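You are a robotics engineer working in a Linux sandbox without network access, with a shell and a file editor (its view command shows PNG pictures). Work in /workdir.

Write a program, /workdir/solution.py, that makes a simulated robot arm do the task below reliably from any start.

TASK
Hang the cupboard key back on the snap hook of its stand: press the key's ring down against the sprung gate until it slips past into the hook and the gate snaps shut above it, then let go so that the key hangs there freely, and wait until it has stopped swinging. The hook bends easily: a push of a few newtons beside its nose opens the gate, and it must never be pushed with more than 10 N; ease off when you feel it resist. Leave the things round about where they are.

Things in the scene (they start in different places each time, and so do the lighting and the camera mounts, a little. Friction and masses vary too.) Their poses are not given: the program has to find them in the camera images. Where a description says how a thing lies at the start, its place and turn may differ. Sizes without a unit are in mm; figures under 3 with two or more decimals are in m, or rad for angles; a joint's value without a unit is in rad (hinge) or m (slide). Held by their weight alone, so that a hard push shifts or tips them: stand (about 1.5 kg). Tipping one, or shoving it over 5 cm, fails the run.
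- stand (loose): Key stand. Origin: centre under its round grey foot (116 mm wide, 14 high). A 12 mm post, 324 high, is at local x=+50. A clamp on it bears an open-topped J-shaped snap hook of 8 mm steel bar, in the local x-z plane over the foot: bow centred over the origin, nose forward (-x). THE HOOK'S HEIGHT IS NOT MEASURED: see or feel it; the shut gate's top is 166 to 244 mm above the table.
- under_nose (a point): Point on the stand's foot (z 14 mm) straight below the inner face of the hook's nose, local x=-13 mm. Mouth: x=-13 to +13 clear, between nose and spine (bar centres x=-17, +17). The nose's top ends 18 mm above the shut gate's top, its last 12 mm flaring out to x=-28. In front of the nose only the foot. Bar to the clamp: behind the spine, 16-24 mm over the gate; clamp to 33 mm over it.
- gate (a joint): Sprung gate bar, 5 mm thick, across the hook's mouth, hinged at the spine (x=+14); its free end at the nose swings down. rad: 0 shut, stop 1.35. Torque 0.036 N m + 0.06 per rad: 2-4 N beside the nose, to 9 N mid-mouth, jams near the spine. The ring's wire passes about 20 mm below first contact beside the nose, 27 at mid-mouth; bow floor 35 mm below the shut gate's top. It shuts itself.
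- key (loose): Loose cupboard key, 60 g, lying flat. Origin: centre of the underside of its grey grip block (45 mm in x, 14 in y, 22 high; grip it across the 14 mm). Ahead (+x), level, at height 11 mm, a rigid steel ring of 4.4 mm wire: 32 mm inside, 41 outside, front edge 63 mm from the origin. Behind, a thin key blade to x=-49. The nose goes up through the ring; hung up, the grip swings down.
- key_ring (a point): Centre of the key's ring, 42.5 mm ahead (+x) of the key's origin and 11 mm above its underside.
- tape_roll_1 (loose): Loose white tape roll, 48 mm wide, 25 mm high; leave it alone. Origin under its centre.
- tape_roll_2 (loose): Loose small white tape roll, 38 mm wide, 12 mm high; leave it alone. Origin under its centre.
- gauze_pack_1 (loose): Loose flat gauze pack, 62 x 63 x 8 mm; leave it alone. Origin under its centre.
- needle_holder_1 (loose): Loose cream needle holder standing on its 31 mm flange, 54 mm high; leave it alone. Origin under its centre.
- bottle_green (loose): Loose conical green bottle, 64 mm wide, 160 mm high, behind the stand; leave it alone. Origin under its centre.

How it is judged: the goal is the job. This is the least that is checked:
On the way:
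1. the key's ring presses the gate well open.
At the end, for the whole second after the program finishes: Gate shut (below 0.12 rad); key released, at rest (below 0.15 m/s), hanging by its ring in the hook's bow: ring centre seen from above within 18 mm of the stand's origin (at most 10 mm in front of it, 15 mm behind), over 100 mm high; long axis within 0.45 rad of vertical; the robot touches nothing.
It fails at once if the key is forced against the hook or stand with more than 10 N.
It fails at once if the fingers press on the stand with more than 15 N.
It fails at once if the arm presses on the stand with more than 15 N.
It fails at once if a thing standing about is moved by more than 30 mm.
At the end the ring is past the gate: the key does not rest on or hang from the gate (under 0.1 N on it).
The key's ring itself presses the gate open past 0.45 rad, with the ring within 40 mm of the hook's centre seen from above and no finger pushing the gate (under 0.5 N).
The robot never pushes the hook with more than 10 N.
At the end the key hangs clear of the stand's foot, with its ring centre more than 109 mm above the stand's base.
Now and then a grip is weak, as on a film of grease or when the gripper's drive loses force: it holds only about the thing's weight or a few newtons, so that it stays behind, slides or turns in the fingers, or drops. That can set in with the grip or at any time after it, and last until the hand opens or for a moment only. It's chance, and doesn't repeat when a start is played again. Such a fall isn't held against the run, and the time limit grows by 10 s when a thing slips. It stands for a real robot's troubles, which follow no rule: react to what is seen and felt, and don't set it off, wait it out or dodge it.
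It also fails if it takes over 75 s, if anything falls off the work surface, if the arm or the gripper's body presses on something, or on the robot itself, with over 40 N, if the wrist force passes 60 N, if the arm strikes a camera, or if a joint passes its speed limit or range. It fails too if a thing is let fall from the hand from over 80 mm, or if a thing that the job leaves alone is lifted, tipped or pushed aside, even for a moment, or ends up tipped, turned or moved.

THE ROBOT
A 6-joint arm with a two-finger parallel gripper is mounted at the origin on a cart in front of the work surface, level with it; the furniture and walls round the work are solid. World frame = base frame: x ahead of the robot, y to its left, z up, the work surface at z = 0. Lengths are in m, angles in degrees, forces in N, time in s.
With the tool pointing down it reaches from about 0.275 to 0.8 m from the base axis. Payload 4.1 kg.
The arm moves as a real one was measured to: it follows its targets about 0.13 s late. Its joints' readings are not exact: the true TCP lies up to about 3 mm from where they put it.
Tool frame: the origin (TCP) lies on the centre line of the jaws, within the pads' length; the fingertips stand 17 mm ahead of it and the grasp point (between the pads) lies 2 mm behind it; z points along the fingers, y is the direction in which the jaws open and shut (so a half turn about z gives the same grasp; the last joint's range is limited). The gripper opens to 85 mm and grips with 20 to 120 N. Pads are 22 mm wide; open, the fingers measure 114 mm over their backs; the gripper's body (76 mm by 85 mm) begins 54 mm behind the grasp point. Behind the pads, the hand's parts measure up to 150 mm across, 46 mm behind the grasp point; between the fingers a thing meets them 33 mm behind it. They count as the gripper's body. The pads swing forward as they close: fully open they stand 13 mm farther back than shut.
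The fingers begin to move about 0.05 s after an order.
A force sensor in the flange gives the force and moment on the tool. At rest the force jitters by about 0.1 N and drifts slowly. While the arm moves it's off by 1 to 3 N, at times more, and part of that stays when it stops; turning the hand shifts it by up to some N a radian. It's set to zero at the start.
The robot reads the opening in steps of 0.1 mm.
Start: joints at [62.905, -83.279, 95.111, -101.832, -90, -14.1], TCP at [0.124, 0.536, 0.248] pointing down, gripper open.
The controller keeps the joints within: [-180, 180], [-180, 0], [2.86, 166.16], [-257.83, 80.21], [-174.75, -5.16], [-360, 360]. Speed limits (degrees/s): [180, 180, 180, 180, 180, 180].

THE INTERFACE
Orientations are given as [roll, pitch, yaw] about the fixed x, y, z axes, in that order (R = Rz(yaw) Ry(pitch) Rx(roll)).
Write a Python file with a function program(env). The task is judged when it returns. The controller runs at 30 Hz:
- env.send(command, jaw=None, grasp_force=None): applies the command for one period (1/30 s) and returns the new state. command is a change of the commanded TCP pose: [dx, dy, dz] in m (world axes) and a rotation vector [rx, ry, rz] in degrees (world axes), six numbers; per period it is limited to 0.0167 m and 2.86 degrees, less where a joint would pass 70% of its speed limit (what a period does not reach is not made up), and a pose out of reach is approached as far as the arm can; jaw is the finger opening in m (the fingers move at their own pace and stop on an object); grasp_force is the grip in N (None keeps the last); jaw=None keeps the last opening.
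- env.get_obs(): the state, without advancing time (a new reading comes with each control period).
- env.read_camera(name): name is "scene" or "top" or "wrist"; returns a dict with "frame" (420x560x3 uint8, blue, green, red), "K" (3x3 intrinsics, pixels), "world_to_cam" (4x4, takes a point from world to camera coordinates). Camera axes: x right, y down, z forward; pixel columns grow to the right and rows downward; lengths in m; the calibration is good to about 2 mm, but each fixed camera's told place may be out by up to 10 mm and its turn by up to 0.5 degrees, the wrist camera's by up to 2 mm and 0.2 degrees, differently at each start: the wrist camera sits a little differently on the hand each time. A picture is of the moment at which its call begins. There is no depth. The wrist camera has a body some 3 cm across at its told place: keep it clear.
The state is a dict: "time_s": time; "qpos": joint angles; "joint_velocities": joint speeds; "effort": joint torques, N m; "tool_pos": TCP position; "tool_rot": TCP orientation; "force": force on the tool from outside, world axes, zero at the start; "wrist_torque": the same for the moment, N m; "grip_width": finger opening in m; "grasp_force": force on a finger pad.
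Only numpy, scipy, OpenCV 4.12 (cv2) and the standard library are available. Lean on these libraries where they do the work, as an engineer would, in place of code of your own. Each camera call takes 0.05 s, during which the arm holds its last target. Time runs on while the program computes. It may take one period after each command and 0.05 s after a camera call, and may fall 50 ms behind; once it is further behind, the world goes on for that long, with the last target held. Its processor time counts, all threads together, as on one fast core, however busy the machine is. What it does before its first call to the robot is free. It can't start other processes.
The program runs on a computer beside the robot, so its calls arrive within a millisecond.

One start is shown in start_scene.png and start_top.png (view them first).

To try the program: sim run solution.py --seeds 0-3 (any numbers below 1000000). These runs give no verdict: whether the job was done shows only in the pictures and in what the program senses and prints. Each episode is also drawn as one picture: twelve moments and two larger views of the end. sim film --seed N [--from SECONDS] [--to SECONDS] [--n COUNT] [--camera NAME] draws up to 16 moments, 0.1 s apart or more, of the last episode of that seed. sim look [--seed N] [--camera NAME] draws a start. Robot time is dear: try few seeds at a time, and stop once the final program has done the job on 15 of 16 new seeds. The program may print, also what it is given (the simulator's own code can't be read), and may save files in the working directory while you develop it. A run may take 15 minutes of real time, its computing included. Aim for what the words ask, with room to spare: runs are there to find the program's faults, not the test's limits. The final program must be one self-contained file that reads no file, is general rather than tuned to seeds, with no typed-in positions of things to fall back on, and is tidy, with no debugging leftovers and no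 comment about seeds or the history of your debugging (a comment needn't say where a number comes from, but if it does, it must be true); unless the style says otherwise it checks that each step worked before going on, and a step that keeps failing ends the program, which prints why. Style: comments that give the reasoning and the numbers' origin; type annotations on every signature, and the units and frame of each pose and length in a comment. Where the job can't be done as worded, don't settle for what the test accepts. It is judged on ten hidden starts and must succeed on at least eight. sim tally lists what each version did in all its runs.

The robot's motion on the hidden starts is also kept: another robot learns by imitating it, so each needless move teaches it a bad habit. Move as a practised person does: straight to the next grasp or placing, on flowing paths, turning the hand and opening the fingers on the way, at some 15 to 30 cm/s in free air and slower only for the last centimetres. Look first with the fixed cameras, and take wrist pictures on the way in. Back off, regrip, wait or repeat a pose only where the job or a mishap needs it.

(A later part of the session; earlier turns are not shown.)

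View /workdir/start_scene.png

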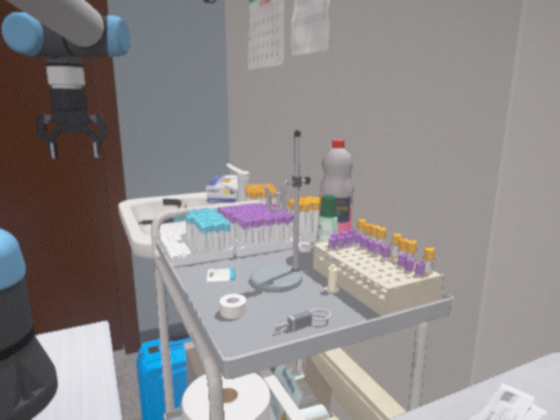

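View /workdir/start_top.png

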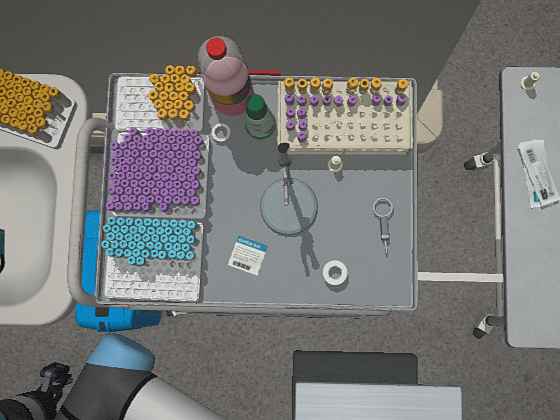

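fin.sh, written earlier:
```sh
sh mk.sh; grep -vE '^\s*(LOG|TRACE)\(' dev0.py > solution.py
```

```bash
cd /workdir && grep -n "KEY_FOUND" p*.py; cat fin.sh; cat p3_task.py
```

```bash
cd /workdir && cat p1_vision.py
```

```bash
cd /workdir && cat p2_motion.py; ls; ls pics | tail -5
```

```text
p3_task.py:9:KEY_FOUND = 0.17  # find_key gave the key 0.2 to 0.7 in trial pictures, other things up to 0.15
p3_task.py:49:        if score < KEY_FOUND / 2:  # nothing hides it yet, so the best find will do
p3_task.py:476:        if score < KEY_FOUND:
p3_task.py:480:        if score < KEY_FOUND:
sh mk.sh; grep -vE '^\s*(LOG|TRACE)\(' dev0.py > solution.py

# ------------------------------------------------------------------ the job

OPEN_JAW = 38 * MM  # 12 mm to spare on each side of the grip block
NARROW_JAW = 25 * MM  # 5 mm to spare: a key that has fallen may lie close to other things
BLOCK_WIDTHS = (8 * MM, 18 * MM)  # jaw readings on the 14 mm block, into which the pads sink
PAD_CENTRE = np.array([0, 0, -6 * MM])  # hand frame; the key turns about it when it slips
GOOD_FIT = 0.5  # right outlines score 0.65 to 0.95
KEY_FOUND = 0.17  # find_key gave the key 0.2 to 0.7 in trial pictures, other things up to 0.15
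MAX_TILT = 0.3  # rad; with the ring tilted up further, the gripper's body meets the nose
PRESS_LIMIT = 6.0  # N; the gate takes 2 to 4 N and the hook bears 10
MAX_MISHAPS = 5
DEADLINE = 72.0  # s; the job must be over within 75

# The way of the ring's front wire, as (x, z) in the hook frame, m. It comes in well
# above the nose's top (z = 18 mm) and goes down 2 mm clear of the nose's inner face,
# where the gate is lightest. The gate slips off it near z = -18 mm; from there it
# follows the bow inwards and stops some 3 mm above it.
WIRE_IN_FRONT = (-68 * MM, 38 * MM)
WIRE_ABOVE = (-8.5 * MM, 38 * MM)
WIRE_ENTRY = (-8.5 * MM, 26 * MM)
WIRE_DOWN = [(-8.5 * MM, 14 * MM), (-9 * MM, -8 * MM), (-9.2 * MM, -26 * MM)]
WIRE_IN_BOW_X = -5 * MM
AFTER_SNAP = 9 * MM  # how much further the wire goes down once the snap is felt
WIRE_DEEP = -15 * MM  # a wire below this, with the gate shut, can only be under the gate

# The middle of the grip block, as (x, z) in the hook frame, m. It lies 61 mm below the
# wire, which rests on the bow's floor or, if the key was lost too early, on the gate,
# where the nose holds the ring out at a slant.
BLOCK_IN_BOW = (0.0, -94 * MM)
BLOCK_ON_GATE = (-29 * MM, -56 * MM)

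Step = Callable[[], "Step | None"]  # does one part of the job and names the next


def backed(place: Array, distance: float) -> Array:
    """The place drawn back along the fingers by distance (m)."""
    return place + np.r_[distance * frames_of(place)[:3, 2], 0, 0]


class Job:
    """What is known about the key and the hook, and the steps that bring them together."""

    def __init__(self, env: Any) -> None:
        self.arm = Arm(env)
        top, self.scene = self.arm.look("top"), self.arm.look("scene")
        self.hook = find_hook(top, self.scene)  # place of the hook frame
        self.key, score = find_key(top)  # place of the ring frame while the key lies
        if score < KEY_FOUND / 2:  # nothing hides it yet, so the best find will do
            raise Failure("the key is not to be seen from above")
        self.start = self.arm.target  # a place from which the arm hides nothing
        self.top_error = np.zeros(5)  # add to a place seen by the top camera
        self.gate_height = self.hook[2]  # above the table, from the side view
        self.ring_heights: list[float] = []  # of the flat key, as the wrist camera saw them
        self.home: Array | None = None  # a place where the key has lain: known to be free
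        self.gripped = np.eye(4)  # the ring frame in the hand when the fingers shut
        self.slip = np.zeros(4)  # since then: (x, y, z) in m and pitch, hand axes
        self.level = 0.0  # the hand's pitch at which the gripped key is level
        self.mishaps = 0
        LOG('coarse',self.hook,self.key,score)

    def run(self) -> None:
        step: Step | None = self.pick
        while step is not None:
            if self.arm.state["time_s"] > DEADLINE:
                raise Failure("the time ran out")
            try:
                LOG('step',step.__name__)
                step = step()
            except Mishap as mishap:
                self.count(str(mishap))
                step = self.sort_out

    def count(self, mishap: str) -> None:
        print(f"At {self.arm.state['time_s']:.1f} s: {mishap}.")
        self.mishaps += 1
        if self.mishaps > MAX_MISHAPS:
            raise Failure(f"too many mishaps; the last: {mishap}")

    # -------------------------------------------------------------- where things are

    def in_hand(self, slips: Array) -> Array:
        """The ring frame in the hand after these slip(s)."""
        moved = pose(PAD_CENTRE + slips[..., :3], 0.0, slips[..., 3]) @ pose(-PAD_CENTRE)
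        return moved @ self.gripped

    def hanging_pitch(self) -> float:
        """At the hook the hand may lean back to level the key, but not towards the post."""
        return min(self.level, 0.0)

    def table_height(self) -> float:
        """Where the wrist camera puts the table (m): its own and the arm's error in z."""
        return float(np.mean(self.ring_heights)) - RING_HEIGHT

    def wire(self) -> Array:
        """Where the ring's front wire is now, in the hook frame (m)."""
        ring = np.linalg.inv(frames_of(self.hook)) @ self.arm.frame() @ self.in_hand(self.slip)
        return transform(ring, np.array([[RING_RADIUS, 0, 0]]))[0]

    def place_at_hook(self, tcp: Array | tuple[float, float, float], pitch: float) -> Array:
        """The hand's place, facing the hook, with the TCP at tcp (hook frame, m)."""
        return np.r_[transform(frames_of(self.hook), np.array([tcp]))[0], self.hook[3], pitch]

    def place_for(self, wire: tuple[float, float]) -> Array:
        """The hand's place that brings the front wire to (x, z) in the hook frame."""
        ring = pose(np.zeros(3), 0.0, self.hanging_pitch()) @ self.in_hand(self.slip)
        offset = transform(ring, np.array([[RING_RADIUS, 0, 0]]))[0]
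        return self.place_at_hook((wire[0], 0, wire[1]) - offset, self.hanging_pitch())

    def grasp_place(self, key: Array, lean: float) -> Array:
        """The hand's place for gripping the middle of the block, pitched by lean."""
        tcp = transform(frames_of(key), np.array([[-RING_AHEAD, 0, 0]]))[0]
        # The fingertips, 22 mm wide, about 7 thick and 17 ahead of the TCP, stay 5 mm above
        # the table or 3 above the stand's foot; the corner of a leaning one dips further.
        back = NARROW_JAW / 2 + 7 * MM
        corners = transform(pose(tcp, key[3]), grid((-11 * MM, 11 * MM), (-back, back), [0]))
        from_stand = np.linalg.norm(corners[:, :2] - self.hook[:2], axis=1)
        tips = 5 * MM if from_stand.min() > FOOT_RADIUS + MM else FOOT_HEIGHT + 3 * MM
        lowest = tips + 17 * MM * np.cos(lean) + 11 * MM * abs(np.sin(lean))
        return np.r_[tcp[:2], max(lowest, tcp[2] + 11 * MM), key[3], lean]

    def see_key(self, reach: float) -> None:
        """Refine the lying key's place, within reach (m), from a wrist picture."""
        outline = Outline(self.arm.look("wrist"), frames_of(self.key),
                          np.vstack([RING_BARS, BLOCK_BARS]))
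        # At first the key lies flat. Once it has fallen it may lean on something, though
        # a tilt must be well attested: the ring looks much the same tilted either way.
        flat = self.home is None
        heights, tilts = ([0], [0]) if flat else (np.arange(-6, 19, 6) * MM, span(0.4, 0.2))
        shifts = span(reach, 2 * MM)
        key, score = best_fit(
            [outline], frames_of, self.key + grid(shifts, shifts, heights, [0], tilts),
            np.array([1.5 * MM, 1.5 * MM, 1.5 * MM, 0.05, FIXED if flat else 0.06]),
            lambda keys: 0.2 * np.abs(keys[:, 4]))
        LOG('key',key,score)
        if score < GOOD_FIT:
            raise Mishap("the wrist camera does not find the key where it should lie")
        if flat:  # the top camera is out by nearly the same amount for the stand
            shift = np.r_[key[:2] - self.key[:2], 0, 0, 0]
            self.top_error, self.hook = self.top_error + shift, self.hook + shift
            self.ring_heights.append(key[2])
        if flat or (key[2] < RING_HEIGHT + 4 * MM and abs(key[4]) < 0.12):
            key[2], key[4] = RING_HEIGHT, 0.0  # on the table, whose height is exact
        self.key = key

    def see_hook(self, pictures: list[Picture]) -> None:
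        """Refine the hook's place from all wrist pictures of this approach together."""
        # From above, depth shows far less well than in the side view, whose height
        # therefore stands unless these pictures clearly speak against it.
        height = self.gate_height + self.table_height()
        if len(pictures) == 1:
            self.hook[2] = height
            shifts = span(15 * MM, 1.5 * MM)
            starts = self.hook + grid(shifts, shifts, [0], span(0.08, 0.04), [0])
        else:
            starts = self.hook + grid(*[span(3 * MM, MM)] * 2, span(6 * MM, 3 * MM), [0], [0])
        hook, score = best_fit(
            [Outline(p, frames_of(self.hook), HOOK_BARS, NOSE_BALL) for p in pictures],
            frames_of, starts, np.array([MM, MM, MM, 0.03, FIXED]),
            lambda hooks: np.minimum(0.015 / MM * np.abs(hooks[:, 2] - height), 0.1))
        LOG('hook',hook,score,self.wire()*1000)
        if score < GOOD_FIT:
            raise Mishap("the wrist camera does not find the hook where it should be")
        self.hook = hook

    def see_slip(self, picture: Picture) -> None:
        """Follow the ring's pose in the hand; too much slip is a mishap."""
        def frames(slips: Array) -> Array:
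            return picture.hand @ self.in_hand(slips)

        # The ring's size tells its depth only roughly, so a change has to earn its
        # place, a slide more so than a turn: a slip is mostly a turn.
        def penalty(slips: Array) -> Array:
            change = np.abs(slips - self.slip)
            slide = change[:, :3] @ (0.02, 0.01, 0.02) / MM
            return np.minimum(slide, 0.1) + np.minimum(0.6 * change[:, 3], 0.05)

        slip, score = best_fit(
            [Outline(picture, frames(self.slip), RING_BARS, margin_px=35)], frames,
            self.slip + grid(span(6 * MM, 2 * MM), [0], (-3 * MM, 0), span(0.3, 0.03)),
            np.array([0.5 * MM, 0.4 * MM, 0.5 * MM, 0.02]), penalty)
        LOG('slip',slip*[1000,1000,1000,1],score)
        if score < GOOD_FIT:
            raise Mishap("the ring is no longer where it was in the fingers")
        self.slip = slip
        tilt = self.hanging_pitch() - np.arcsin(self.in_hand(slip)[2, 0])
        if abs(tilt) > MAX_TILT or np.linalg.norm(slip[:3]) > 7 * MM:
            raise Mishap("the key has slipped in the fingers")

    def holds_key(self) -> bool:
        narrowest, widest = BLOCK_WIDTHS
        return self.arm.jaw == 0 and narrowest < self.arm.state["grip_width"] < widest

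    def grip_is_weak(self) -> bool:
        """Whether the pads have had less than half their force for a quarter of a second."""
        return max(self.arm.pad_forces) < GRIP_FORCE / 2

    def check_grip(self) -> None:
        if not self.holds_key():
            raise Mishap("the key is not between the fingers")
        if self.grip_is_weak():  # the gate would turn the key instead of opening
            raise Mishap("the grip has gone weak")

    def gate_is_shut(self, picture: Picture) -> bool:
        """From close by: the camera stands 15 mm to one side, so an open gate looks askew."""
        outline = Outline(picture, frames_of(self.hook), GATE_BARS, margin_px=15)
        nearby = self.hook + grid([0], span(0.5 * MM, 0.25 * MM), [0], [0], [0])
        LOG('gate',outline.score(frames_of(nearby), 1.5).max())
        # In trial runs a shut gate scored about 0.8, and a well opened one under 0.5.
        return bool(outline.score(frames_of(nearby), 1.5).max() > 0.65)

    def block_seen_at(self, spots: list[tuple[float, float]]) -> list[float]:
        """Per (x, z) of the hook frame (m), the share of a hanging block's room there that
        has changed in the side view since the start."""
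        change = cv2.absdiff(self.arm.look("scene").frame, self.scene.frame).max(-1)
        frame = frames_of(self.hook)
        cap = np.array([[POST_X, 0, CAP_HEIGHT - self.gate_height]])
        self.scene.align_on_cap(transform(frame, cap)[0])
        block = grid(span(6 * MM, 3 * MM), [0], span(16 * MM, 4 * MM))
        pixels = [self.scene.project(transform(frame, block + (x, 0, z))) for x, z in spots]
        return [float(np.mean(sample(change, p) > 10)) for p in pixels]  # in grey levels

    # -------------------------------------------------------------- the steps

    def path_down_to(self, goal: Array, holding: bool) -> Array:
        """From here to goal, rising first if low, and coming down along the fingers."""
        here = self.arm.target
        height = np.clip(np.linalg.norm(goal[:3] - here[:3]), 0.05, 0.2)
        rise = min(goal[2] + height, 0.13) - here[2]  # the things about are up to 54 mm high
        leave = [here, backed(here, rise)] if rise > 0.02 else [here]
        arrive = [backed(goal, height), backed(goal, 0.4 * height), goal]
        return route(leave, arrive, self.hook, holding)

    def grip(self) -> None:
        """Shut the fingers and wait until they stand still."""
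        self.arm.jaw = 0.0
        for tick in range(round(1.0 / PERIOD)):
            width = self.arm.state["grip_width"]
            self.arm.wait(PERIOD)
            if tick > 3 and abs(self.arm.state["grip_width"] - width) < 0.3 * MM:
                return

    def choose_lean(self) -> float:
        """The hand leans only as far as it must to keep clear of the stand."""
        # 14 mm is room enough for the last, slow centimetres; less will do if need be.
        # Leaning further than 0.17 rad over the ring is the last resort: a key gripped
        # like that points too far up to be hung, and has to be moved and gripped again.
        for leans in ((0, 0.09, -0.09, 0.17, -0.17, -0.3, -0.45, -0.6, -0.75), (0.35, 0.55, 0.75)):
            places = np.array([self.grasp_place(self.key, lean) for lean in leans])
            room = clearance(places, self.hook, False)
            LOG('room',room)
            if room.max() > 2 * MM:
                return leans[np.argmax(room >= min(room.max(), 14 * MM))]
        raise Failure("the stand keeps the hand from getting at the key")

    def pick(self) -> Step:
        """Grip the block from above, the wrist camera on the ring's side."""
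        arm = self.arm
        # Of the yaws a full turn apart, take the one with the least turning there and on.
        midway = (arm.target[3] + self.hook[3]) / 2
        self.key[3] = midway + wrap(self.key[3] - midway)
        lean = self.choose_lean()
        grasp = self.grasp_place(self.key, lean)

        arm.jaw = OPEN_JAW if self.home is None else NARROW_JAW
        looks = [(0.135, 24 * MM), (0.07, 4 * MM)]  # (TCP this near the grasp, search reach)
        rest = arm.force(6)
        end_speed = 0.08 if self.home is None else 0.04  # m/s
        for _ in arm.follow(self.path_down_to(grasp, False), TRAVEL_SPEED, end_speed, 0.025):
            gap = np.linalg.norm(arm.state["tool_pos"] - grasp[:3])
            if looks and gap < looks[0][0] and abs(arm.target[3] - grasp[3]) < 0.3:
                self.see_key(looks.pop(0)[1])
                grasp = self.grasp_place(self.key, lean)
                arm.steer(grasp, 0.4)
            if gap > 0.04:
                rest = arm.force(6)
            elif (arm.force(2) - rest)[2] > 7:  # the reading is off by up to 3 N on the move
                arm.ease_off(5 * MM)
                raise Mishap("the fingers met something on the way down to the key")
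        flat = self.key[2] == RING_HEIGHT
        if self.home is None or (flat and lean == 0):
            self.home = self.key.copy()
        self.level = lean - self.key[4]
        self.grip()
        if self.holds_key() and self.grip_is_weak():  # nothing has moved yet: grip afresh
            arm.jaw = NARROW_JAW
            arm.wait(0.2)
            self.grip()
        self.check_grip()
        self.see_gripped(flat)
        if self.level < 0.2:
            return self.hang
        if np.linalg.norm(self.key[:2] - self.home[:2]) < 20 * MM:
            raise Failure("the key cannot be gripped in a way that allows hanging it")
        return self.set_down

    def see_gripped(self, flat: bool) -> None:
        """Measure the ring's pose in the hand before the key is lifted.

        It still lies as it did, so its pitch is known, and if it lies flat its height too.
        """
        picture = self.arm.look("wrist")
        lying = self.key[:3] + (0, 0, self.table_height() if flat else 0)
        expected = transform(np.linalg.inv(picture.hand), lying[None])[0]
        shifts = span(4 * MM, MM)
        centre, score = best_fit(
            [Outline(picture, frames_of(self.key), RING_BARS, margin_px=25)],
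            lambda centres: picture.hand @ pose(centres, 0.0, -self.level),
            expected + grid(shifts, shifts, span(4 * MM, 2 * MM)), np.full(3, MM),
            lambda centres: flat * 0.04 / MM * np.abs((centres - expected) @ picture.hand[2, :3]))
        LOG('gripped',centre,score)
        if score < GOOD_FIT:
            raise Mishap("the key does not sit straight in the fingers")
        self.gripped, self.slip = pose(centre, 0.0, -self.level), np.zeros(4)

    def hang(self) -> Step:
        self.press(self.carry())
        return self.let_go

    def carry(self) -> list[Picture]:
        """Bring the ring over the nose; returns the pictures of the hook taken on the way."""
        arm = self.arm
        # From the table the key first goes up, past the things standing about.
        leave = [arm.target, backed(arm.target, 0.1)] if arm.target[2] < 0.1 else [arm.target]
        arrive = [self.place_for(wire) for wire in (WIRE_IN_FRONT, WIRE_ABOVE, WIRE_ENTRY)]
        pictures: list[Picture] = []
        # The last stretch is slow enough for a sharp picture. With 38 mm of it to go (and
        # the arm 12 mm behind) the nose is in view and not yet hidden by the ring.
        for _ in arm.follow(route(leave, arrive, self.hook, True), end_speed=0.09, slow_length=0.06):
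            self.check_grip()
            if not pictures and efforts(np.vstack([arm.target, arm.ahead])).sum() < 38 * MM:
                self.look_at_hook(pictures)
                arm.steer(self.place_for(WIRE_ENTRY), 0.4)
        self.look_at_hook(pictures)
        return pictures

    def look_at_hook(self, pictures: list[Picture]) -> None:
        pictures.append(self.arm.look("wrist"))
        self.see_slip(pictures[-1])
        self.see_hook(pictures)

    def press(self, pictures: list[Picture]) -> None:
        """Press the wire down beside the nose until the gate has snapped shut above it."""
        arm = self.arm
        rest, rest_moment = arm.force(6), arm.state["wrist_torque"]
        across = heading(self.hook[3] + np.pi / 2)
        looks = [9 * MM, -4 * MM, -11 * MM]  # wire heights at which to take a picture
        wires, peak, snapped = [WIRE_ENTRY, *WIRE_DOWN], 0.0, False
        for _ in range(3):  # again only if the key turned, or the gate sits lower than thought
            path = curve([arm.target] + [self.place_for(wire) for wire in wires])
            # At 25 mm/s the lagging arm is 3 mm behind its target, which ease_off takes back.
            for _ in arm.follow(path, speed=0.045, end_speed=0.025, slow_length=0.036):
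                self.check_grip()
                push = np.linalg.norm(arm.force(2) - rest)
                TRACE(self.wire()*1000,(arm.force(1)-rest)@frames_of(self.hook)[:3,:3],arm.state['wrist_torque']@frames_of(self.hook)[:3,:3])
                if push > PRESS_LIMIT:
                    arm.ease_off(1.5 * MM)
                    raise Mishap(f"the hook resisted with {push:.1f} N")
                # As the gate's tip passes, it pushes the wire towards the nose. The wrist
                # moment shows that far more cleanly than the force: it climbs to between
                # 0.7 and 1.2 N m and is gone within a period or two.
                moment = (arm.state["wrist_torque"] - rest_moment) @ across
                peak = max(peak, moment)
                if not snapped and peak > 0.4 and moment < 0.3 * peak:
                    LOG('snap',self.wire()*1000,peak)
                    snapped, wires = True, [(WIRE_IN_BOW_X, self.wire()[2] - AFTER_SNAP)]
                    arm.steer(self.place_for(wires[-1]), 0.3)
                elif looks and self.wire()[2] < looks[0]:
                    if looks.pop(0) > 0:  # the gate is still shut, as the model has it
                        self.look_at_hook(pictures)
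                    else:
                        self.see_slip(arm.look("wrist"))
                    arm.steer(self.place_for(wires[-1]), 0.3)
            picture = arm.look("wrist")
            self.see_slip(picture)
            LOG('pressed',self.wire()*1000,self.gate_is_shut(picture))
            if self.wire()[2] < WIRE_DEEP and (snapped or self.gate_is_shut(picture)):
                return
            wires, snapped = [WIRE_DOWN[-1], (-7 * MM, -30 * MM)], False
        raise Mishap("the ring did not get past the gate")

    def let_go(self) -> Step:
        """Open, and draw back to where the wrist camera still looks down on the key."""
        arm = self.arm
        arm.jaw = arm.state["grip_width"] + 30 * MM
        arm.wait(0.2)  # the key has swung out of the fingers by then
        away = np.r_[-25 * MM * heading(self.hook[3]), 0, 0]
        arm.travel(curve([arm.target, backed(arm.target, 50 * MM) + away]))
        arm.wait(0.15)  # the pictures to come are compared, so the camera must be still
        return self.watch

    def watch(self) -> Step | None:
        """Wait until nothing moves below the hook (some 10 s), then see where the key is."""
        arm = self.arm
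        # The room in which the key can swing: hook frame, mm.
        space = transform(frames_of(self.hook), MM * grid((-35, 35), (-25, 25), (-35, -120)))
        patches: deque[Array] = deque(maxlen=4)  # they span 0.45 s, most of one swing
        picture = arm.look("wrist")
        u, v, width, height = cv2.boundingRect(picture.project(space).clip(0).astype(np.int32))
        while True:
            patches.append(cv2.GaussianBlur(picture.frame[v:v + height, u:u + width], (0, 0), 2))
            # Blurred like this, still pictures differ by up to 3 grey levels.
            if len(patches) == patches.maxlen and np.ptp(np.array(patches), axis=0).max() < 10:
                break
            if arm.state["time_s"] > DEADLINE:
                raise Failure("the key was still swinging when the time ran out")
            arm.wait(0.1)
            picture = arm.look("wrist")

        in_bow, on_gate = self.block_seen_at([BLOCK_IN_BOW, BLOCK_ON_GATE])
        LOG('block',in_bow,on_gate)
        if max(in_bow, on_gate) < 0.4:
            raise Mishap("the key is not on the hook")
        if on_gate > in_bow:
            self.count("the key hangs on the gate")
            return self.pull_through
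        print("The key hangs still in the hook's bow.")
        return None

    # -------------------------------------------------------------- after a mishap

    def sort_out(self) -> Step:
        """Get clear, and decide from where to go on."""
        arm = self.arm
        wire = self.wire()
        at_hook = arm.jaw == 0 and np.hypot(*wire[:2]) < 30 * MM and abs(wire[2]) < 45 * MM
        if not self.holds_key():
            return self.let_go if at_hook else self.search
        if not at_hook:
            return self.set_down
        if wire[2] < WIRE_DEEP and self.gate_is_shut(arm.look("wrist")):
            return self.let_go  # it is in, whatever else went wrong

        # Lift the ring off the nose, with 30 mm to spare in case the key has drooped.
        rest = arm.force(1)
        up = arm.target + (0, 0, WIRE_ABOVE[1] + 30 * MM - wire[2], 0, 0)
        for _ in arm.follow(curve([arm.target, up]), 0.04 if wire[2] < -10 * MM else 0.12):
            if not self.holds_key():
                return self.let_go
            if (arm.force(2) - rest)[2] < -PRESS_LIMIT:  # caught under the shut gate
                arm.ease_off(-4 * MM)
                return self.let_go
        try:
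            self.check_grip()
            self.see_slip(arm.look("wrist"))
        except Mishap:
            return self.set_down
        return self.hang if abs(self.slip[3]) < 0.1 else self.set_down

    def set_down(self) -> Step:
        """Lay the key where it has lain before, so that it can be gripped afresh."""
        arm = self.arm
        goal = self.grasp_place(self.home, self.level)
        if np.linalg.norm(goal[:3] - arm.target[:3]) > 10 * MM:
            rest = arm.force(6)
            # A key that has turned in the fingers may reach 63 mm below them.
            for _ in arm.follow(self.path_down_to(goal, True), end_speed=0.07, slow_length=0.055):
                if not self.holds_key():
                    break
                if arm.state["tool_pos"][2] > goal[2] + 60 * MM:
                    rest = arm.force(6)
                elif (arm.force(2) - rest)[2] > 6:
                    arm.ease_off(0.0)
                    break
        return self.search

    def search(self) -> Step:
        """Find the lying key again: from where the hand is, or else with it out of the way."""
        arm = self.arm
        arm.jaw = max(arm.jaw, NARROW_JAW)
        arm.wait(0.3)  # for the fingers to open and the key to come to lie
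        if arm.target[2] < 0.1:
            arm.travel(curve([arm.target, backed(arm.target, 0.105 - arm.target[2])]))
        arm.wait(0.1)
        key, score = self.look_for_key()
        if score < KEY_FOUND:
            leave = [arm.target, backed(arm.target, max(0.2 - arm.target[2], 0.01))]
            arm.travel(route(leave, [self.start], self.hook, False))
            key, score = self.look_for_key()
        if score < KEY_FOUND:
            raise Failure("no camera finds the fallen key lying flat")
        self.key = key
        return self.pick

    def look_for_key(self) -> tuple[Array, float]:
        """The better find of the wrist camera's and the top camera's, with its score."""
        near, near_score = find_key(self.arm.look("wrist"))
        far, far_score = find_key(self.arm.look("top"))
        LOG('search',near,near_score,far,far_score)
        return (near, near_score) if near_score > far_score else (far + self.top_error, far_score)

    def pull_through(self) -> Step:
        """Pinch the ring of a key that hangs on the gate, and draw it down past the gate."""
        arm = self.arm
        # The wire lies in the corner of gate and nose, which puts the ring's centre at
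        # (x, z) = (-16, -15) mm in the hook frame. The TCP goes 3 mm short of that, and
        # leaning back by 0.65 rad keeps the hand's body and camera off the stand.
        pinch, *down = [self.place_at_hook((x * MM, 0, z * MM), -0.65)
                        for x, z in ((-19, -12), (-16, -28), (-13, -42))]
        arm.jaw = 65 * MM  # the ring is 41 mm across
        arm.travel(curve([arm.target, backed(pinch, 0.07), backed(pinch, 0.04), pinch]), 0.06, 0.03)
        self.grip()
        LOG('pinch',arm.state['grip_width'])
        if not 30 * MM < arm.state["grip_width"] < 45 * MM:
            return self.let_go  # missed: look again
        rest = arm.force(2)
        for _ in arm.follow(curve([arm.target, *down]), 0.025):
            TRACE(arm.state['tool_pos']*1000,(arm.force(1)-rest)@frames_of(self.hook)[:3,:3],arm.state['wrist_torque']@frames_of(self.hook)[:3,:3])
            if np.linalg.norm(arm.force(2) - rest) > PRESS_LIMIT:
                arm.ease_off(1.5 * MM)
                break
        return self.let_go


def program(env: Any) -> None:
    try:
        Job(env).run()
    except Failure as failure:
        print(f"Stopped: {failure}.")
```

```text
"""Hang the cupboard key on the snap hook of its stand.

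The fixed cameras give the key's and the stand's rough poses. Wrist pictures taken on
the way refine them, and measure how the key sits in the fingers. The ring is then
lowered over the hook's nose and pressed through the gate, watching the wrist moment.

Units: metres, radians, newtons and seconds, unless a name or comment says otherwise.
Frames: world = robot base, z up from the table; hand = at the TCP, x towards the
wrist camera, z back along the fingers (up, as a rule); hook = the stand's axes, origin
raised to the shut gate's top; ring = the key's axes, origin at the ring's centre.
A "place" is a frame's pose in the world, written as (x, y, z, yaw, pitch).
"""
from __future__ import annotations

from collections import deque
from typing import Any, Callable, Iterator

import cv2
import numpy as np
from scipy import ndimage
from scipy.interpolate import BSpline
from scipy.optimize import minimize
from scipy.spatial.distance import cdist
from scipy.spatial.transform import Rotation

Array = np.ndarray
MM = 1e-3

# Sizes from the task's description, in m.
FOOT_RADIUS = 58 * MM
FOOT_HEIGHT = 14 * MM
POST_X = 50 * MM  # hook frame
POST_HEIGHT = 324 * MM
GATE_HEIGHTS = (166 * MM, 244 * MM)  # above the table
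RING_RADIUS = 18.2 * MM  # to the wire's centre line
RING_AHEAD = 42.5 * MM  # from the middle of the grip block
RING_HEIGHT = 11 * MM  # above the table when the key lies flat

# The middles of the two dark parts on the post, m. With these values, the gate heights
# read off the side view agreed with those felt in trial runs to about 2 mm.
CAP_HEIGHT = 320 * MM
CLAMP_OVER_GATE = 23.5 * MM

# The part of the world (x from, x to, y from, y to, in m) that the plan views cover:
# the cart's top with a margin, short of the tall bottles, where the hand must not go.
SEARCH_AREA = (0.27, 0.62, -0.10, 0.42)


class Failure(Exception):
    """The job cannot be finished; the message says why."""


class Mishap(Exception):
    """A step went wrong in a way that another attempt may put right."""


# ------------------------------------------------------------------ geometry


def pose(position: Array, yaw: Array | float = 0.0, pitch: Array | float = 0.0) -> Array:
    """4x4 pose(s) at position (m), turned by Rz(yaw) Ry(pitch); pitch > 0 dips +x."""
    position = np.asarray(position, float)
    result = np.zeros(position.shape[:-1] + (4, 4))
    cy, sy, cp, sp = np.cos(yaw), np.sin(yaw), np.cos(pitch), np.sin(pitch)
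    rows = ((cy * cp, -sy, cy * sp), (sy * cp, cy, sy * sp), (-sp, 0.0, cp))
    for i, row in enumerate(rows):
        for j, value in enumerate(row):
            result[..., i, j] = value
    result[..., :3, 3] = position
    result[..., 3, 3] = 1.0
    return result


def frames_of(places: Array) -> Array:
    """4x4 pose(s) of place(s)."""
    return pose(places[..., :3], places[..., 3], places[..., 4])


def transform(frame: Array, points: Array) -> Array:
    """Points (n x 3, m) given in frame(s), expressed in the frame's parent."""
    return points @ frame[..., :3, :3].swapaxes(-1, -2) + frame[..., None, :3, 3]


def unit(vectors: Array) -> Array:
    return vectors / np.maximum(np.linalg.norm(vectors, axis=-1, keepdims=True), 1e-12)


def heading(yaw: float) -> Array:
    """Level unit vector at this yaw, world axes."""
    return np.array([np.cos(yaw), np.sin(yaw), 0.0])


def wrap(angle: float) -> float:
    return (angle + np.pi) % (2 * np.pi) - np.pi


def span(reach: float, step: float) -> Array:
    """Values from -reach to reach, step apart."""
    return step * np.arange(-round(reach / step), round(reach / step) + 1)


def grid(*axes: Array) -> Array:
    """All combinations of the axes' values, one per row."""
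    return np.stack(np.meshgrid(*axes, indexing="ij"), -1).reshape(-1, len(axes))


def bar(corners_mm: Array | list, radius_mm: float, step_mm: float = 1.5) -> Array:
    """A round bar along a polyline, as rows (centre xyz, tangent xyz, radius) in m."""
    corners = np.asarray(corners_mm, float)
    rows = []
    for a, b in zip(corners[:-1], corners[1:]):
        count = max(1, round(np.linalg.norm(b - a) / step_mm))
        for t in (np.arange(count) + 0.5) / count:
            rows.append(np.r_[(a + t * (b - a)) * MM, unit(b - a), radius_mm * MM])
    return np.array(rows)


def arc(radius_mm: float, start: float, stop: float, count: int) -> tuple[Array, Array]:
    """The two coordinates (mm) of count points on a circular arc."""
    angles = np.linspace(start, stop, count)
    return radius_mm * np.cos(angles), radius_mm * np.sin(angles)


# ------------------------------------------------------------------ shape models

# A round bar darkens towards its rim, so the edges found lie a little inside it. The
# radii below (mm) are made smaller to match the wrist pictures: 3.75 for 4, 2.25 for
# 2.5, and 1.6 for the ring's 2.2.

# Hook frame, mm. The nose ends in a ball of the bar's radius, 18 high and 28 forward.
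NOSE_BALL = np.array([-24.0, 0.0, 14.0])
_bow_x, _bow_z = arc(17, np.pi, 2 * np.pi, 13)
GATE_BARS = bar([(-11, 0, -2.5), (9, 0, -2.5)], 2.25)  # when shut
HOOK_BARS = np.vstack([
    bar([NOSE_BALL, (-17, 0, 2)], 3.75, 1.0),
    bar([(-17, 0, 2), (-17, 0, -22)], 3.75, 3.0),
    bar(np.c_[_bow_x, 0 * _bow_x, _bow_z - 22], 3.75, 3.0),
    bar([(17, 0, -22), (17, 0, 14), (23, 0, 20), (38, 0, 20)], 3.75, 2.0),
    GATE_BARS,
])

# Ring frame, mm: the ring, and the long upper edges of the grip block.
_ring_x, _ring_y = arc(RING_RADIUS / MM, 0, 2 * np.pi, 49)
RING_BARS = bar(np.c_[_ring_x, _ring_y, 0 * _ring_x], 1.6, 5.0)
BLOCK_BARS = np.vstack([bar([(-24, y, 9), (-60, y, 9)], 0, 4.0) for y in (-6.8, 6.8)])


# ------------------------------------------------------------------ pictures


class Picture:
    """One camera frame with its calibration."""

    def __init__(self, frame: Array, intrinsics: Array, world_to_camera: Array,
                 hand: Array) -> None:
        self.frame = frame
        self.matrix = intrinsics @ world_to_camera[:3]
        self.eye = np.linalg.inv(world_to_camera)[:3, 3]  # world, m
        self.hand = hand  # the hand's world pose at that moment

    def project(self, points: Array) -> Array:
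        """Pixel (column, row) of world points (m)."""
        image = points @ self.matrix[:, :3].T + self.matrix[:, 3]
        return image[..., :2] / np.maximum(image[..., 2:], 1e-6)

    def plan(self, height: float) -> Array:
        """SEARCH_AREA at this height (m), 1 mm a pixel; rows run along x, columns y.

        What the camera does not see is blue, a colour that nothing looked for has.
        """
        x0, x1, y0, y1 = SEARCH_AREA
        to_world = np.array([[0, MM, x0], [MM, 0, y0], [0, 0, height], [0, 0, 1]])
        size = (round((y1 - y0) / MM), round((x1 - x0) / MM))
        return cv2.warpPerspective(self.frame, self.matrix @ to_world, size,
                                   flags=cv2.INTER_CUBIC | cv2.WARP_INVERSE_MAP,
                                   borderValue=(255, 0, 0))

    def align_on_cap(self, cap: Array) -> None:
        """Shift the calibration so that the post's black cap is seen at cap (world, m).

        That cancels, near the stand, the error in a fixed camera's told pose.
        """
        shifts = grid(*[span(15, 0.5)] * 2)  # pixels
        shift = shifts[sample(self.log_brightness(1.2), self.project(cap) + shifts).argmin()]
        self.matrix[:2] += np.outer(shift, self.matrix[2])

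    def log_brightness(self, blur_px: float) -> Array:
        value = self.frame.max(-1).astype(np.float32)
        return np.log(cv2.GaussianBlur(value, (0, 0), blur_px) + 1)


def sample(image: Array, pixels: Array) -> Array:
    """Interpolated values at (column, row) positions."""
    return ndimage.map_coordinates(image, [pixels[..., 1], pixels[..., 0]], order=1,
                                   mode="nearest")


# ------------------------------------------------------------------ rough search
# Everything here is grey on grey under changing light, so the search goes by the
# direction of edges and ridges, not by colour. A direction field holds, per pixel,
# strength (0..1) times (cos, sin) of twice the angle of the edge's or ridge's normal.


def edge_field(plan: Array) -> Array:
    smooth = cv2.GaussianBlur(np.log(plan.astype(np.float32) + 10), (0, 0), 0.8)
    dx, dy = (cv2.Sobel(smooth, -1, *order, scale=1 / 8) for order in ((0, 1), (1, 0)))
    xx, yy, xy = (cv2.transform(p, np.full((1, 3), 1 / 3)) for p in (dx * dx, dy * dy, dx * dy))
    return np.stack([xx - yy, 2 * xy]) / (xx + yy + 0.02**2)  # 2 % a mm counts half


def ridge_field(plan: Array) -> Array:
    """Thin bright lines: the ring's wire is one, its shadow is not."""
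    grey = np.log(cv2.cvtColor(plan, cv2.COLOR_BGR2GRAY).astype(np.float32) + 10)
    smooth = cv2.GaussianBlur(grey, (0, 0), 1.0)
    xx, yy, xy = (cv2.Sobel(smooth, -1, *order, scale=1 / 4)
                  for order in ((0, 2), (2, 0), (1, 1)))
    spread = np.hypot(xx - yy, 2 * xy) + 1e-9
    bend = np.maximum(spread - xx - yy, 0) / 2
    strength = bend**2 / (bend**2 + 0.015**2)
    return np.stack([yy - xx, -2 * xy]) * strength / spread


def circle_score(field: Array, radius_mm: float) -> Array:
    """How well (-1..1) the field follows a circle of this radius round each pixel."""
    reach = int(radius_mm) + 3
    x, y = np.mgrid[-reach:reach + 1, -reach:reach + 1].astype(np.float32)
    weight = np.exp(-(np.hypot(x, y) - radius_mm) ** 2)
    weight /= weight.sum()
    angle = 2 * np.arctan2(y, x)
    return (cv2.filter2D(field[0], -1, weight * np.cos(angle))
            + cv2.filter2D(field[1], -1, weight * np.sin(angle)))


def plan_to_world(cell: Array, height: float) -> Array:
    return np.array([SEARCH_AREA[0] + cell[0] * MM, SEARCH_AREA[2] + cell[1] * MM, height])


def find_key(picture: Picture) -> tuple[Array, float]:
    """The place of the lying key's ring frame, and a score from 0 to 1.

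    Tape rolls and tube racks also make rings of a sort. So the ring must be whole and
    thin, with the block's straight sides and the blade next to it, and all of it grey.
    """
    plan = picture.plan(RING_HEIGHT)
    edges, ridges = edge_field(plan), ridge_field(plan)
    coloured = (cv2.cvtColor(plan, cv2.COLOR_BGR2HSV)[..., 1] > 80).astype(np.float32)
    coloured[[0, -1]] = coloured[:, [0, -1]] = 1  # so that all beyond the border counts too
    rings = circle_score(ridges, RING_RADIUS / MM) * (cv2.blur(coloured, (35, 35)) < 0.1)
    peaks = np.argwhere(rings == cv2.dilate(rings, np.ones((9, 9), np.uint8)))
    peaks = peaks[np.argsort(-rings[tuple(peaks.T)])[:8]]
    yaws = np.radians(np.arange(0, 360, 2.0))
    turns = pose(np.zeros((len(yaws), 3)), yaws)

    def pixels(along_mm: Array, across_mm: tuple[float, ...]) -> Array:
        """Per peak and yaw, the plan's pixels at these points of the ring frame."""
        points = transform(turns, grid(along_mm, across_mm, [0.0]))[..., :2]
        return (peaks[:, None, None] + points)[..., ::-1]

    def lengthwise(field: Array, where: Array) -> Array:
        return -(sample(field[0], where).mean(-1) * np.cos(2 * yaws)
                 + sample(field[1], where).mean(-1) * np.sin(2 * yaws))

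    # A ring is as good as its worst half; its wire runs across each radius.
    wire = -lengthwise(ridges, pixels(np.array([RING_RADIUS / MM]), (0,)))
    whole = ndimage.uniform_filter1d(wire, len(yaws) // 2, mode="wrap").min(1, keepdims=True)
    # 15 mm from the centre a tape roll is still white; the key's ring shows the table.
    brightness = plan.max(-1).astype(np.float32)
    hole, wall, outside = (np.median(sample(brightness, pixels(np.array([r]), (0,))), axis=1)
                           for r in (7.0, 15.0, 28.0))
    thin = wall < 1.2 * np.maximum(hole, outside)

    # In mm along the ring frame's x. The block stands higher than the ring, so it is seen
    # up to 2 mm to one side, and a shadow may swallow one of its sides.
    block, blade = np.arange(-60, -22, 4.0), np.arange(-88, -68, 4.0)
    left, right = (np.max([lengthwise(edges, pixels(block, (side * y,))) for y in (5.5, 7, 8.5)], 0)
                   for side in (-1, 1))
    handle = (0.4 * np.minimum(left, right) + 0.2 * (left + right)
              + 0.2 * lengthwise(ridges, pixels(blade, (0,))))
    grey = sample(coloured, pixels(np.r_[block, blade], (-6, 0, 6))).mean(-1) < 0.1
    scores = whole.clip(0) * thin * handle.clip(0) * grey
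    best, turn = np.unravel_index(scores.argmax(), scores.shape)
    return np.r_[plan_to_world(peaks[best], RING_HEIGHT), yaws[turn], 0], float(scores.max())


def find_hook(top: Picture, scene: Picture) -> Array:
    """The place of the hook frame, good to some 15 mm sideways and 2 mm in height."""
    rim_height = FOOT_HEIGHT - 3 * MM  # the rim is chamfered
    rims = circle_score(edge_field(top.plan(rim_height)), FOOT_RADIUS / MM - 0.5)
    if rims.max() < 0.3:
        raise Failure("the stand's foot is not to be seen from above")
    centre = plan_to_world(np.unravel_index(rims.argmax(), rims.shape), 0.0)

    # The post's black cap is the darkest spot on the circle where it can be.
    yaws = np.radians(np.arange(-180, 180))
    caps = transform(pose(np.tile(centre, (len(yaws), 1)), yaws),
                     np.array([[POST_X, 0, CAP_HEIGHT]]))[:, 0]
    best = sample(top.log_brightness(2.0), top.project(caps)).argmin()
    yaw, cap = yaws[best], caps[best]

    # From the side, measure down from the cap to the dark clamp and its black knob.
    scene.align_on_cap(cap)
    brightness = scene.log_brightness(1.2)
    gates = np.arange(GATE_HEIGHTS[0] - 5 * MM, GATE_HEIGHTS[1] + 5 * MM, 0.5 * MM)

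    def along_post(behind_mm: float, above_mm: float) -> Array:
        points = np.tile(cap + behind_mm * MM * heading(yaw), (len(gates), 1))
        points[:, 2] = gates + CLAMP_OVER_GATE + above_mm * MM
        return sample(brightness, scene.project(points))

    clamp = np.mean([along_post(*p) for p in grid((-5, 0, 5), (-5, 0, 5))], axis=0)
    contrast = clamp - (along_post(0, 18) + along_post(0, -18)) / 2 + 0.3 * along_post(28, 0)
    return np.r_[centre[:2], gates[contrast.argmin()], yaw, 0]


# ------------------------------------------------------------------ fitting outlines


class Outline:
    """A model's outline in one picture, scored by oriented chamfer matching."""

    BINS = 8  # edge directions told apart

    def __init__(self, picture: Picture, frame: Array, bars: Array,
                 ball_mm: Array | None = None, margin_px: int = 60) -> None:
        """frame is the model's expected world pose; ball_mm rounds off the first bar."""
        self.picture = picture
        eye = transform(np.linalg.inv(frame), picture.eye[None])[0]
        centres, tangents, radii = bars[:, :3], bars[:, 3:6], bars[:, 6:]
        sideways = unit(np.cross(tangents, centres - eye)) * radii
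        points = np.vstack([centres + sideways, centres - sideways])
        tangents = np.vstack([tangents, tangents])
        if ball_mm is not None:
            sight = unit(ball_mm * MM - eye)
            first = unit(np.cross(sight, (0, 1, 0)))
            circle = np.column_stack(arc(1, 0, 2 * np.pi, 33))[1:]
            outward = circle @ [first, np.cross(sight, first)]
            points = np.vstack([points, ball_mm * MM + outward * radii[0]])
            tangents = np.vstack([tangents, np.cross(sight, outward)])

        # Drop the points whose line of sight passes through another part of the model.
        rays = unit(points - eye)
        depth = rays @ (centres - eye).T
        miss = np.sum((centres - eye) ** 2, axis=1) - depth**2
        nearer = depth < np.linalg.norm(points - eye, axis=1)[:, None] + radii.T
        keep = ~np.any(nearer & (miss < (0.9 * radii.T) ** 2), axis=1)
        pixels = picture.project(transform(frame, points))
        size = np.array(picture.frame.shape[1::-1])
        keep &= np.all((pixels > 3) & (pixels < size - 3), axis=1)
        self.points = points[keep]  # model frame, m
        if keep.sum() < 10:
            raise Mishap("what is looked for lies outside the wrist camera's view")
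        pixels = pixels[keep]
        along = picture.project(transform(frame, self.points + 0.1 * MM * tangents[keep])) - pixels
        normal = np.arctan2(along[:, 0], -along[:, 1])
        self.bins = np.round(normal / np.pi * self.BINS).astype(int) % self.BINS
        self.weights = np.sum(along**2, axis=1)  # a bar seen end on says little

        self.corner = np.maximum(pixels.min(0) - margin_px, 0).astype(int)
        far = np.minimum(pixels.max(0) + margin_px, size).astype(int)
        self.distances = self._edge_distances(
            picture.frame[self.corner[1]:far[1], self.corner[0]:far[0]])

    @classmethod
    def _edge_distances(cls, patch: Array) -> Array:
        """Per direction, each pixel's distance to the nearest edge of that direction."""
        smooth = cv2.GaussianBlur(patch.astype(np.float32), (0, 0), 0.7)
        dx, dy = (cv2.Sobel(smooth, -1, *order, scale=8) for order in ((1, 0), (0, 1)))
        strongest = (dx * dx + dy * dy).argmax(-1)[..., None]
        dx, dy = (np.take_along_axis(d, strongest, -1)[..., 0] for d in (dx, dy))
        # Thresholds: 1.5 and 3 grey levels a pixel (Sobel's gain is 8, times the scale).
        edges = cv2.Canny(dx.astype(np.int16), dy.astype(np.int16), 96, 192, L2gradient=True) > 0
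        rows, columns = np.nonzero(edges)
        direction = np.arctan2(dy[edges], dx[edges]) / np.pi * cls.BINS
        result = np.empty((cls.BINS,) + edges.shape, np.float32)
        for k in range(cls.BINS):
            near = np.abs((direction - k + cls.BINS / 2) % cls.BINS - cls.BINS / 2) < 1.0
            blank = np.ones(edges.shape, np.uint8)
            blank[rows[near], columns[near]] = 0
            result[k] = np.minimum(cv2.distanceTransform(blank, cv2.DIST_L2, 3), 50)
        return result

    def score(self, frames: Array, tolerance_px: float, stride: int = 1) -> Array:
        """For each world pose, the share (0..1) of the outline that lies on edges."""
        cameras = (self.picture.matrix @ frames).astype(np.float32)
        points = np.c_[self.points, np.ones(len(self.points))][::stride].astype(np.float32)
        image = (cameras.reshape(-1, 4) @ points.T).reshape(len(frames), 3, -1)
        _, height, width = self.distances.shape
        column = np.clip(image[:, 0] / image[:, 2] - float(self.corner[0]), 0, width - 1)
        row = np.clip(image[:, 1] / image[:, 2] - float(self.corner[1]), 0, height - 1)
        row += (self.bins[::stride] * height).astype(np.float32)
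        distance = cv2.remap(self.distances.reshape(-1, width), column, row, cv2.INTER_LINEAR)
        return np.average(1 / (1 + (distance / tolerance_px) ** 2), 1, self.weights[::stride])


FIXED = 1e-6  # as a spread for best_fit: leaves that parameter as it is


def best_fit(outlines: list[Outline], to_frames: Callable[[Array], Array], starts: Array,
             spread: Array, penalty: Callable[[Array], Array] | None = None) -> tuple[Array, float]:
    """The parameters that lay the outlines on their pictures' edges, and their score.

    The best few of starts are each improved by the cross-entropy method, which needs
    no gradients and scores its trials in batches: fast enough to run while moving.
    spread is each parameter's first step; penalty marks down unlikely parameters.
    """
    def score(trials: Array, tolerance_px: float, stride: int = 1) -> Array:
        frames = to_frames(trials)
        scores = np.mean([o.score(frames, tolerance_px, stride) for o in outlines], axis=0)
        return scores if penalty is None else scores - penalty(trials)

    rough = score(starts, 3.0, 3)
    noise = np.random.default_rng(0).standard_normal((7, 120, len(spread)))
    results = []
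    for _ in range(3):
        centre, root = starts[rough.argmax()], np.diag(spread)
        rough[np.all(np.abs(starts - centre) <= 2.5 * spread, axis=1)] = -np.inf
        for draw, tolerance_px in zip(noise, np.geomspace(2.5, 1.2, len(noise))):
            trials = centre + draw @ root.T
            elite = trials[np.argsort(-score(trials, tolerance_px))[:15]]
            root = np.linalg.cholesky((elite - centre).T @ (elite - centre) / len(elite))
            centre = elite.mean(0)
        results.append((centre, float(score(centre[None], 1.5)[0])))
    return max(results, key=lambda result: result[1])
```

```text

# ------------------------------------------------------------------ paths

PERIOD = 1 / 30
TRAVEL_SPEED = 0.28  # m/s
TURN_SPEED = np.radians(80)  # rad/s; the controller allows 86 degrees/s
JOINT_SPEED = np.radians(105)  # rad/s; it allows 126 degrees/s
ACCELERATION = 0.7  # m/s^2
GRIP_FORCE = 100.0  # N; firm, as the gate's push tries to turn the key in the pads
EXPOSURE = 0.017  # s, judged from the length of the wrist camera's motion blur
HAND_TO_TOOL = Rotation.from_euler("x", np.pi)

# Balls (x, y, z, radius; hand frame, m) that cover the hand with its jaws half open,
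# the last link, and the wrist camera (where its calibration puts it) with room for a bracket.
HAND_BALLS = MM * np.array(
    [(0, y, z, 16) for y, z in ((25, -5), (-25, -5), (35, 20), (-35, 20))]
    + [(0, y, 50, 25) for y in (-42, 0, 42)]
    + [(0, 0, z, 44) for z in range(85, 290, 25)]
    + [(83, 15, 125, 22), (58, 8, 135, 20)])
# The same for the key, from its blade's end to its ring (hand frame, m).
KEY_BALLS = MM * np.array([(-40, 0, -11, 10), (-15, 0, -11, 13), (12, 0, -11, 13)]
                          + [(42.5 + x, y, -11, 4) for x, y in zip(*arc(18, -2.4, 2.4, 7))])


def base_angle(points: Array) -> Array:
    """The first joint's angle with the wrist over these world points (m).

    On a UR5e the wrist stands 133 mm to the left of the arm's plane.
    """
    x, y = points[:, 0], points[:, 1]
    return np.arctan2(y, x) - np.arcsin(np.minimum(0.1333 / np.hypot(x, y), 1))


def clearance(places: Array, hook: Array, holding: bool) -> Array:
    """Per place, the gap (m) between the stand and the hand, wrist and held key."""
    frames = frames_of(places)
    balls = np.vstack([HAND_BALLS, KEY_BALLS]) if holding else HAND_BALLS
    # The wrist's housings, with the link lengths of a UR5e (they reproduce the TCP
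    # from the joint readings to 1 mm): the first lies across the arm, 100 mm nearer
    # the base than the second, and reaches some 190 mm to the right.
    second = transform(frames, np.array([[0, 0, 0.256]]))[:, 0]
    base = base_angle(second)
    right = np.c_[np.sin(base), -np.cos(base), 0 * base]
    first = second - 0.0997 * unit(np.cross(frames[:, :3, 2], right))
    wrist = [(first + second) / 2] + [first + s * right for s in np.arange(-0.02, 0.16, 0.025)]
    centres = np.concatenate([transform(frames, balls[:, :3]), np.stack(wrist, 1)], axis=1)
    radii = np.r_[balls[:, 3], np.full(len(wrist), 45 * MM)]

    post = [(POST_X, 0, z - hook[2], 8 * MM) for z in np.linspace(0.02, POST_HEIGHT, 20)]
    fittings = MM * np.array([(-24, 0, 14, 5), (-15, 0, -5, 8), (0, 0, -22, 21),
                              (22, 0, 12, 12), (50, 0, 20, 17), (76, 0, 20, 12)])
    stand = np.vstack([post, fittings])
    gaps = cdist(centres.reshape(-1, 3), transform(frames_of(hook), stand[:, :3])) - stand[:, 3]
    to_stand = (gaps.min(1).reshape(len(places), -1) - radii).min(1)
    # A hand that leans far back would fold the wrist against the robot's own column.
    return np.minimum(to_stand, np.hypot(first[:, 0], first[:, 1]) - 0.17)


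def curve(corners: Array | list, count: int = 200) -> Array:
    """Places along a smooth curve from the first corner to the last that cuts the others."""
    corners = np.asarray(corners, float)
    degree = min(2, len(corners) - 1)
    knots = np.r_[np.zeros(degree), np.linspace(0, 1, len(corners) - degree + 1), np.ones(degree)]
    return BSpline(knots, corners, degree)(np.linspace(0, 1, count))


def efforts(path: Array) -> Array:
    """Each step's length (m), a turn counting as the way travelled in the same time."""
    steps = np.diff(path, axis=0)
    # The last joint makes the hand's turn and also undoes the base's.
    last_joint = np.abs(steps[:, 3] - np.diff(base_angle(path)))
    turning = np.maximum(np.linalg.norm(steps[:, 3:], axis=1) / TURN_SPEED, last_joint / JOINT_SPEED)
    return np.maximum(np.linalg.norm(steps[:, :3], axis=1), turning * TRAVEL_SPEED) + 1e-9


def timed(path: Array, speed: float, end_speed: float, slow_length: float) -> Array:
    """One place per control period; the last slow_length (m) is held to end_speed (m/s)."""
    steps = efforts(path)
    way = np.r_[0, np.cumsum(steps)]
    limit = np.where(way[-1] - way < slow_length, end_speed, speed)
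    bend = np.linalg.norm(np.diff(np.diff(path[:, :3], axis=0) / steps[:, None], axis=0), axis=1)
    limit[1:-1] = np.minimum(limit[1:-1], np.sqrt(1.5 * ACCELERATION * steps[1:] / (bend + 1e-9)))
    limit[[0, -1]] = 0
    # No point may be faster than the acceleration allows on the way from or to another.
    speeds = np.sqrt(np.min(limit**2 + 2 * ACCELERATION * np.abs(way[:, None] - way), axis=1))
    times = np.r_[0, np.cumsum(2 * steps / (speeds[:-1] + speeds[1:]))]
    ticks = np.linspace(0, times[-1], int(np.ceil(times[-1] / PERIOD)) + 1)[1:]
    return np.column_stack([np.interp(ticks, times, column) for column in path.T])


def route(leave: list[Array], arrive: list[Array], hook: Array, holding: bool) -> Array:
    """A short smooth path that starts along leave, ends along arrive, and clears the stand.

    One more corner between the two is free to bend it round the stand and to settle
    where on the way the hand turns.
    """
    middle = (leave[-1] + arrive[0]) / 2
    leg = arrive[0] - leave[-1]

    def corners(bend: Array) -> list[Array]:
        back, up, along, turned = bend  # m, m, and two shares of the leg
        via = middle + np.r_[along * leg[:3], turned * leg[3:]]
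        via[:3] += (0, 0, up) - back * heading(hook[3])
        return leave + [via] + arrive

    def cost(bend: Array) -> float:
        path = curve(corners(bend), 50)
        steps = efforts(path)
        # 35 mm covers the fixed cameras' error and the corners that the arm's lag cuts.
        # Being 20 mm short of it along 50 mm of the path is worth a detour of 0.2 m.
        short = np.maximum(35 * MM - clearance(path[1:], hook, holding), 0)
        return float(np.sum(steps * (1 + 1e4 * short**2)))

    start = min(grid((0, 0.08, 0.16), (0, 0.12), (-0.3, 0.1), (-0.4, 0, 0.35)), key=cost)
    simplex = np.vstack([start, start + np.diag([0.03, 0.03, 0.15, 0.15])])
    best = minimize(cost, start, method="Nelder-Mead",
                    bounds=[(0, 0.22), (0, 0.2), (-0.4, 0.25), (-0.5, 0.5)],
                    options={"initial_simplex": simplex, "maxfev": 90})
    path = curve(corners(best.x))
    if clearance(path, hook, holding).min() < -3 * MM:  # the balls err on the large side
        raise Failure("no way found that keeps the hand clear of the stand")
    return path


class Arm:
    """The robot, commanded in places, with the latest readings."""

    def __init__(self, env: Any) -> None:
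        self.env = env
        self.state = env.get_obs()
        self.target = np.r_[self.state["tool_pos"], np.radians(self.state["tool_rot"][2]), 0.0]
        self.jaw = self.state["grip_width"]  # ordered opening, m
        self.ahead = np.empty((0, 5))  # the places still to be commanded
        self.forces = deque([self.state["force"]], maxlen=6)  # world axes
        self.pad_forces = deque([self.state["grasp_force"]], maxlen=8)
        self.trail = deque([(self.state["time_s"], self.frame())] * 2, maxlen=2)

    def frame(self) -> Array:
        """The hand's measured pose in the world."""
        result = pose(self.state["tool_pos"])
        tool = Rotation.from_euler("xyz", self.state["tool_rot"], degrees=True)
        result[:3, :3] = (tool * HAND_TO_TOOL).as_matrix()
        return result

    def read(self, state: dict[str, Any]) -> None:
        if state["time_s"] > self.state["time_s"]:
            self.state = state
            self.forces.append(state["force"])
            self.pad_forces.append(state["grasp_force"])
            self.trail.append((state["time_s"], self.frame()))

    def step(self, place: Array) -> None:
        """Command place, or as much of the way there as one period allows."""
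        # The controller would drop anything over 16.7 mm or 2.86 degrees without telling.
        change = place - self.target
        excess = max(np.linalg.norm(change[:3]) / (16 * MM),
                     np.linalg.norm(change[3:]) / np.radians(2.8), 1)
        place = self.target + change / excess
        before, after = (Rotation.from_euler("ZY", p[3:]) for p in (self.target, place))
        turn = (after * before.inv()).as_rotvec(degrees=True)
        self.read(self.env.send(np.r_[place[:3] - self.target[:3], turn], self.jaw, GRIP_FORCE))
        self.target = place

    def force(self, readings: int) -> Array:
        """Mean of the last few force readings (N, world axes), with the sensor's offset."""
        return np.mean(list(self.forces)[-readings:], axis=0)

    def ease_off(self, rise: float) -> None:
        """Take back at once the lead that the target has on the lagging arm, and rise (m)."""
        self.step(np.r_[self.state["tool_pos"] + (0, 0, rise), self.target[3:]])

    def wait(self, seconds: float) -> None:
        for _ in range(round(seconds / PERIOD)):
            self.step(self.target)

    def follow(self, path: Array, speed: float = TRAVEL_SPEED, end_speed: float = TRAVEL_SPEED,
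               slow_length: float = 0.0) -> Iterator[None]:
        """Move along path, handing control back after every period until the arm is there."""
        self.ahead = timed(path, speed, end_speed, slow_length)
        place = self.target
        while len(self.ahead):
            place, self.ahead = self.ahead[0], self.ahead[1:]
            self.step(place)
            yield
        for _ in range(3):  # the arm follows 0.13 s late
            self.step(place)
            yield

    def travel(self, path: Array, end_speed: float = TRAVEL_SPEED,
               slow_length: float = 0.0) -> None:
        """Move along path, with nothing to watch on the way."""
        for _ in self.follow(path, TRAVEL_SPEED, end_speed, slow_length):
            pass

    def steer(self, goal: Array, seconds: float) -> None:
        """Bend the rest of the path, within about this time, so that it ends at goal."""
        if len(self.ahead):
            count = len(self.ahead)
            share = np.minimum(np.arange(1, count + 1) / min(count, seconds / PERIOD), 1)
            self.ahead = self.ahead + np.outer(share**2 * (3 - 2 * share), goal - self.ahead[-1])

    def look(self, camera: str) -> Picture:
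        self.read(self.env.get_obs())
        shot, hand = self.env.read_camera(camera), self.frame()
        world_to_camera = shot["world_to_cam"]
        if camera == "wrist":
            # Motion blur trails over the exposure, so the picture's edges are where they
            # were half an exposure earlier: take the hand and its camera back by as much.
            (then, before), (now, _) = self.trail
            earlier = hand + (before - hand) * EXPOSURE / 2 / max(now - then, PERIOD)
            world_to_camera, hand = world_to_camera @ hand @ np.linalg.inv(earlier), earlier
        return Picture(shot["frame"], shot["K"], world_to_camera, hand)

L
a.png
b.png
d
dev.py
dev0.py
devf.py
ex.py
f.sh
fault.py
fin.sh
grab.py
hook_log.py
mk.sh
mont.py
ms.png
mt.png
o.txt
p1_vision.py
p2_motion.py
p3_task.py
pics
rect.py
show.py
solution.py
start_scene.png
start_top.png
t1.py
t10.py
t11.py
t12.py
t13.py
t14.py
t15.py
t16.py
t2.py
t3.py
t4.py
t5.py
t6.py
t7.py
t8.py
t9.py
vis0.py
w.png
look_1.png
part_0_2.png
part_1_2.png
part_2_13.png
part_3_14.png
```

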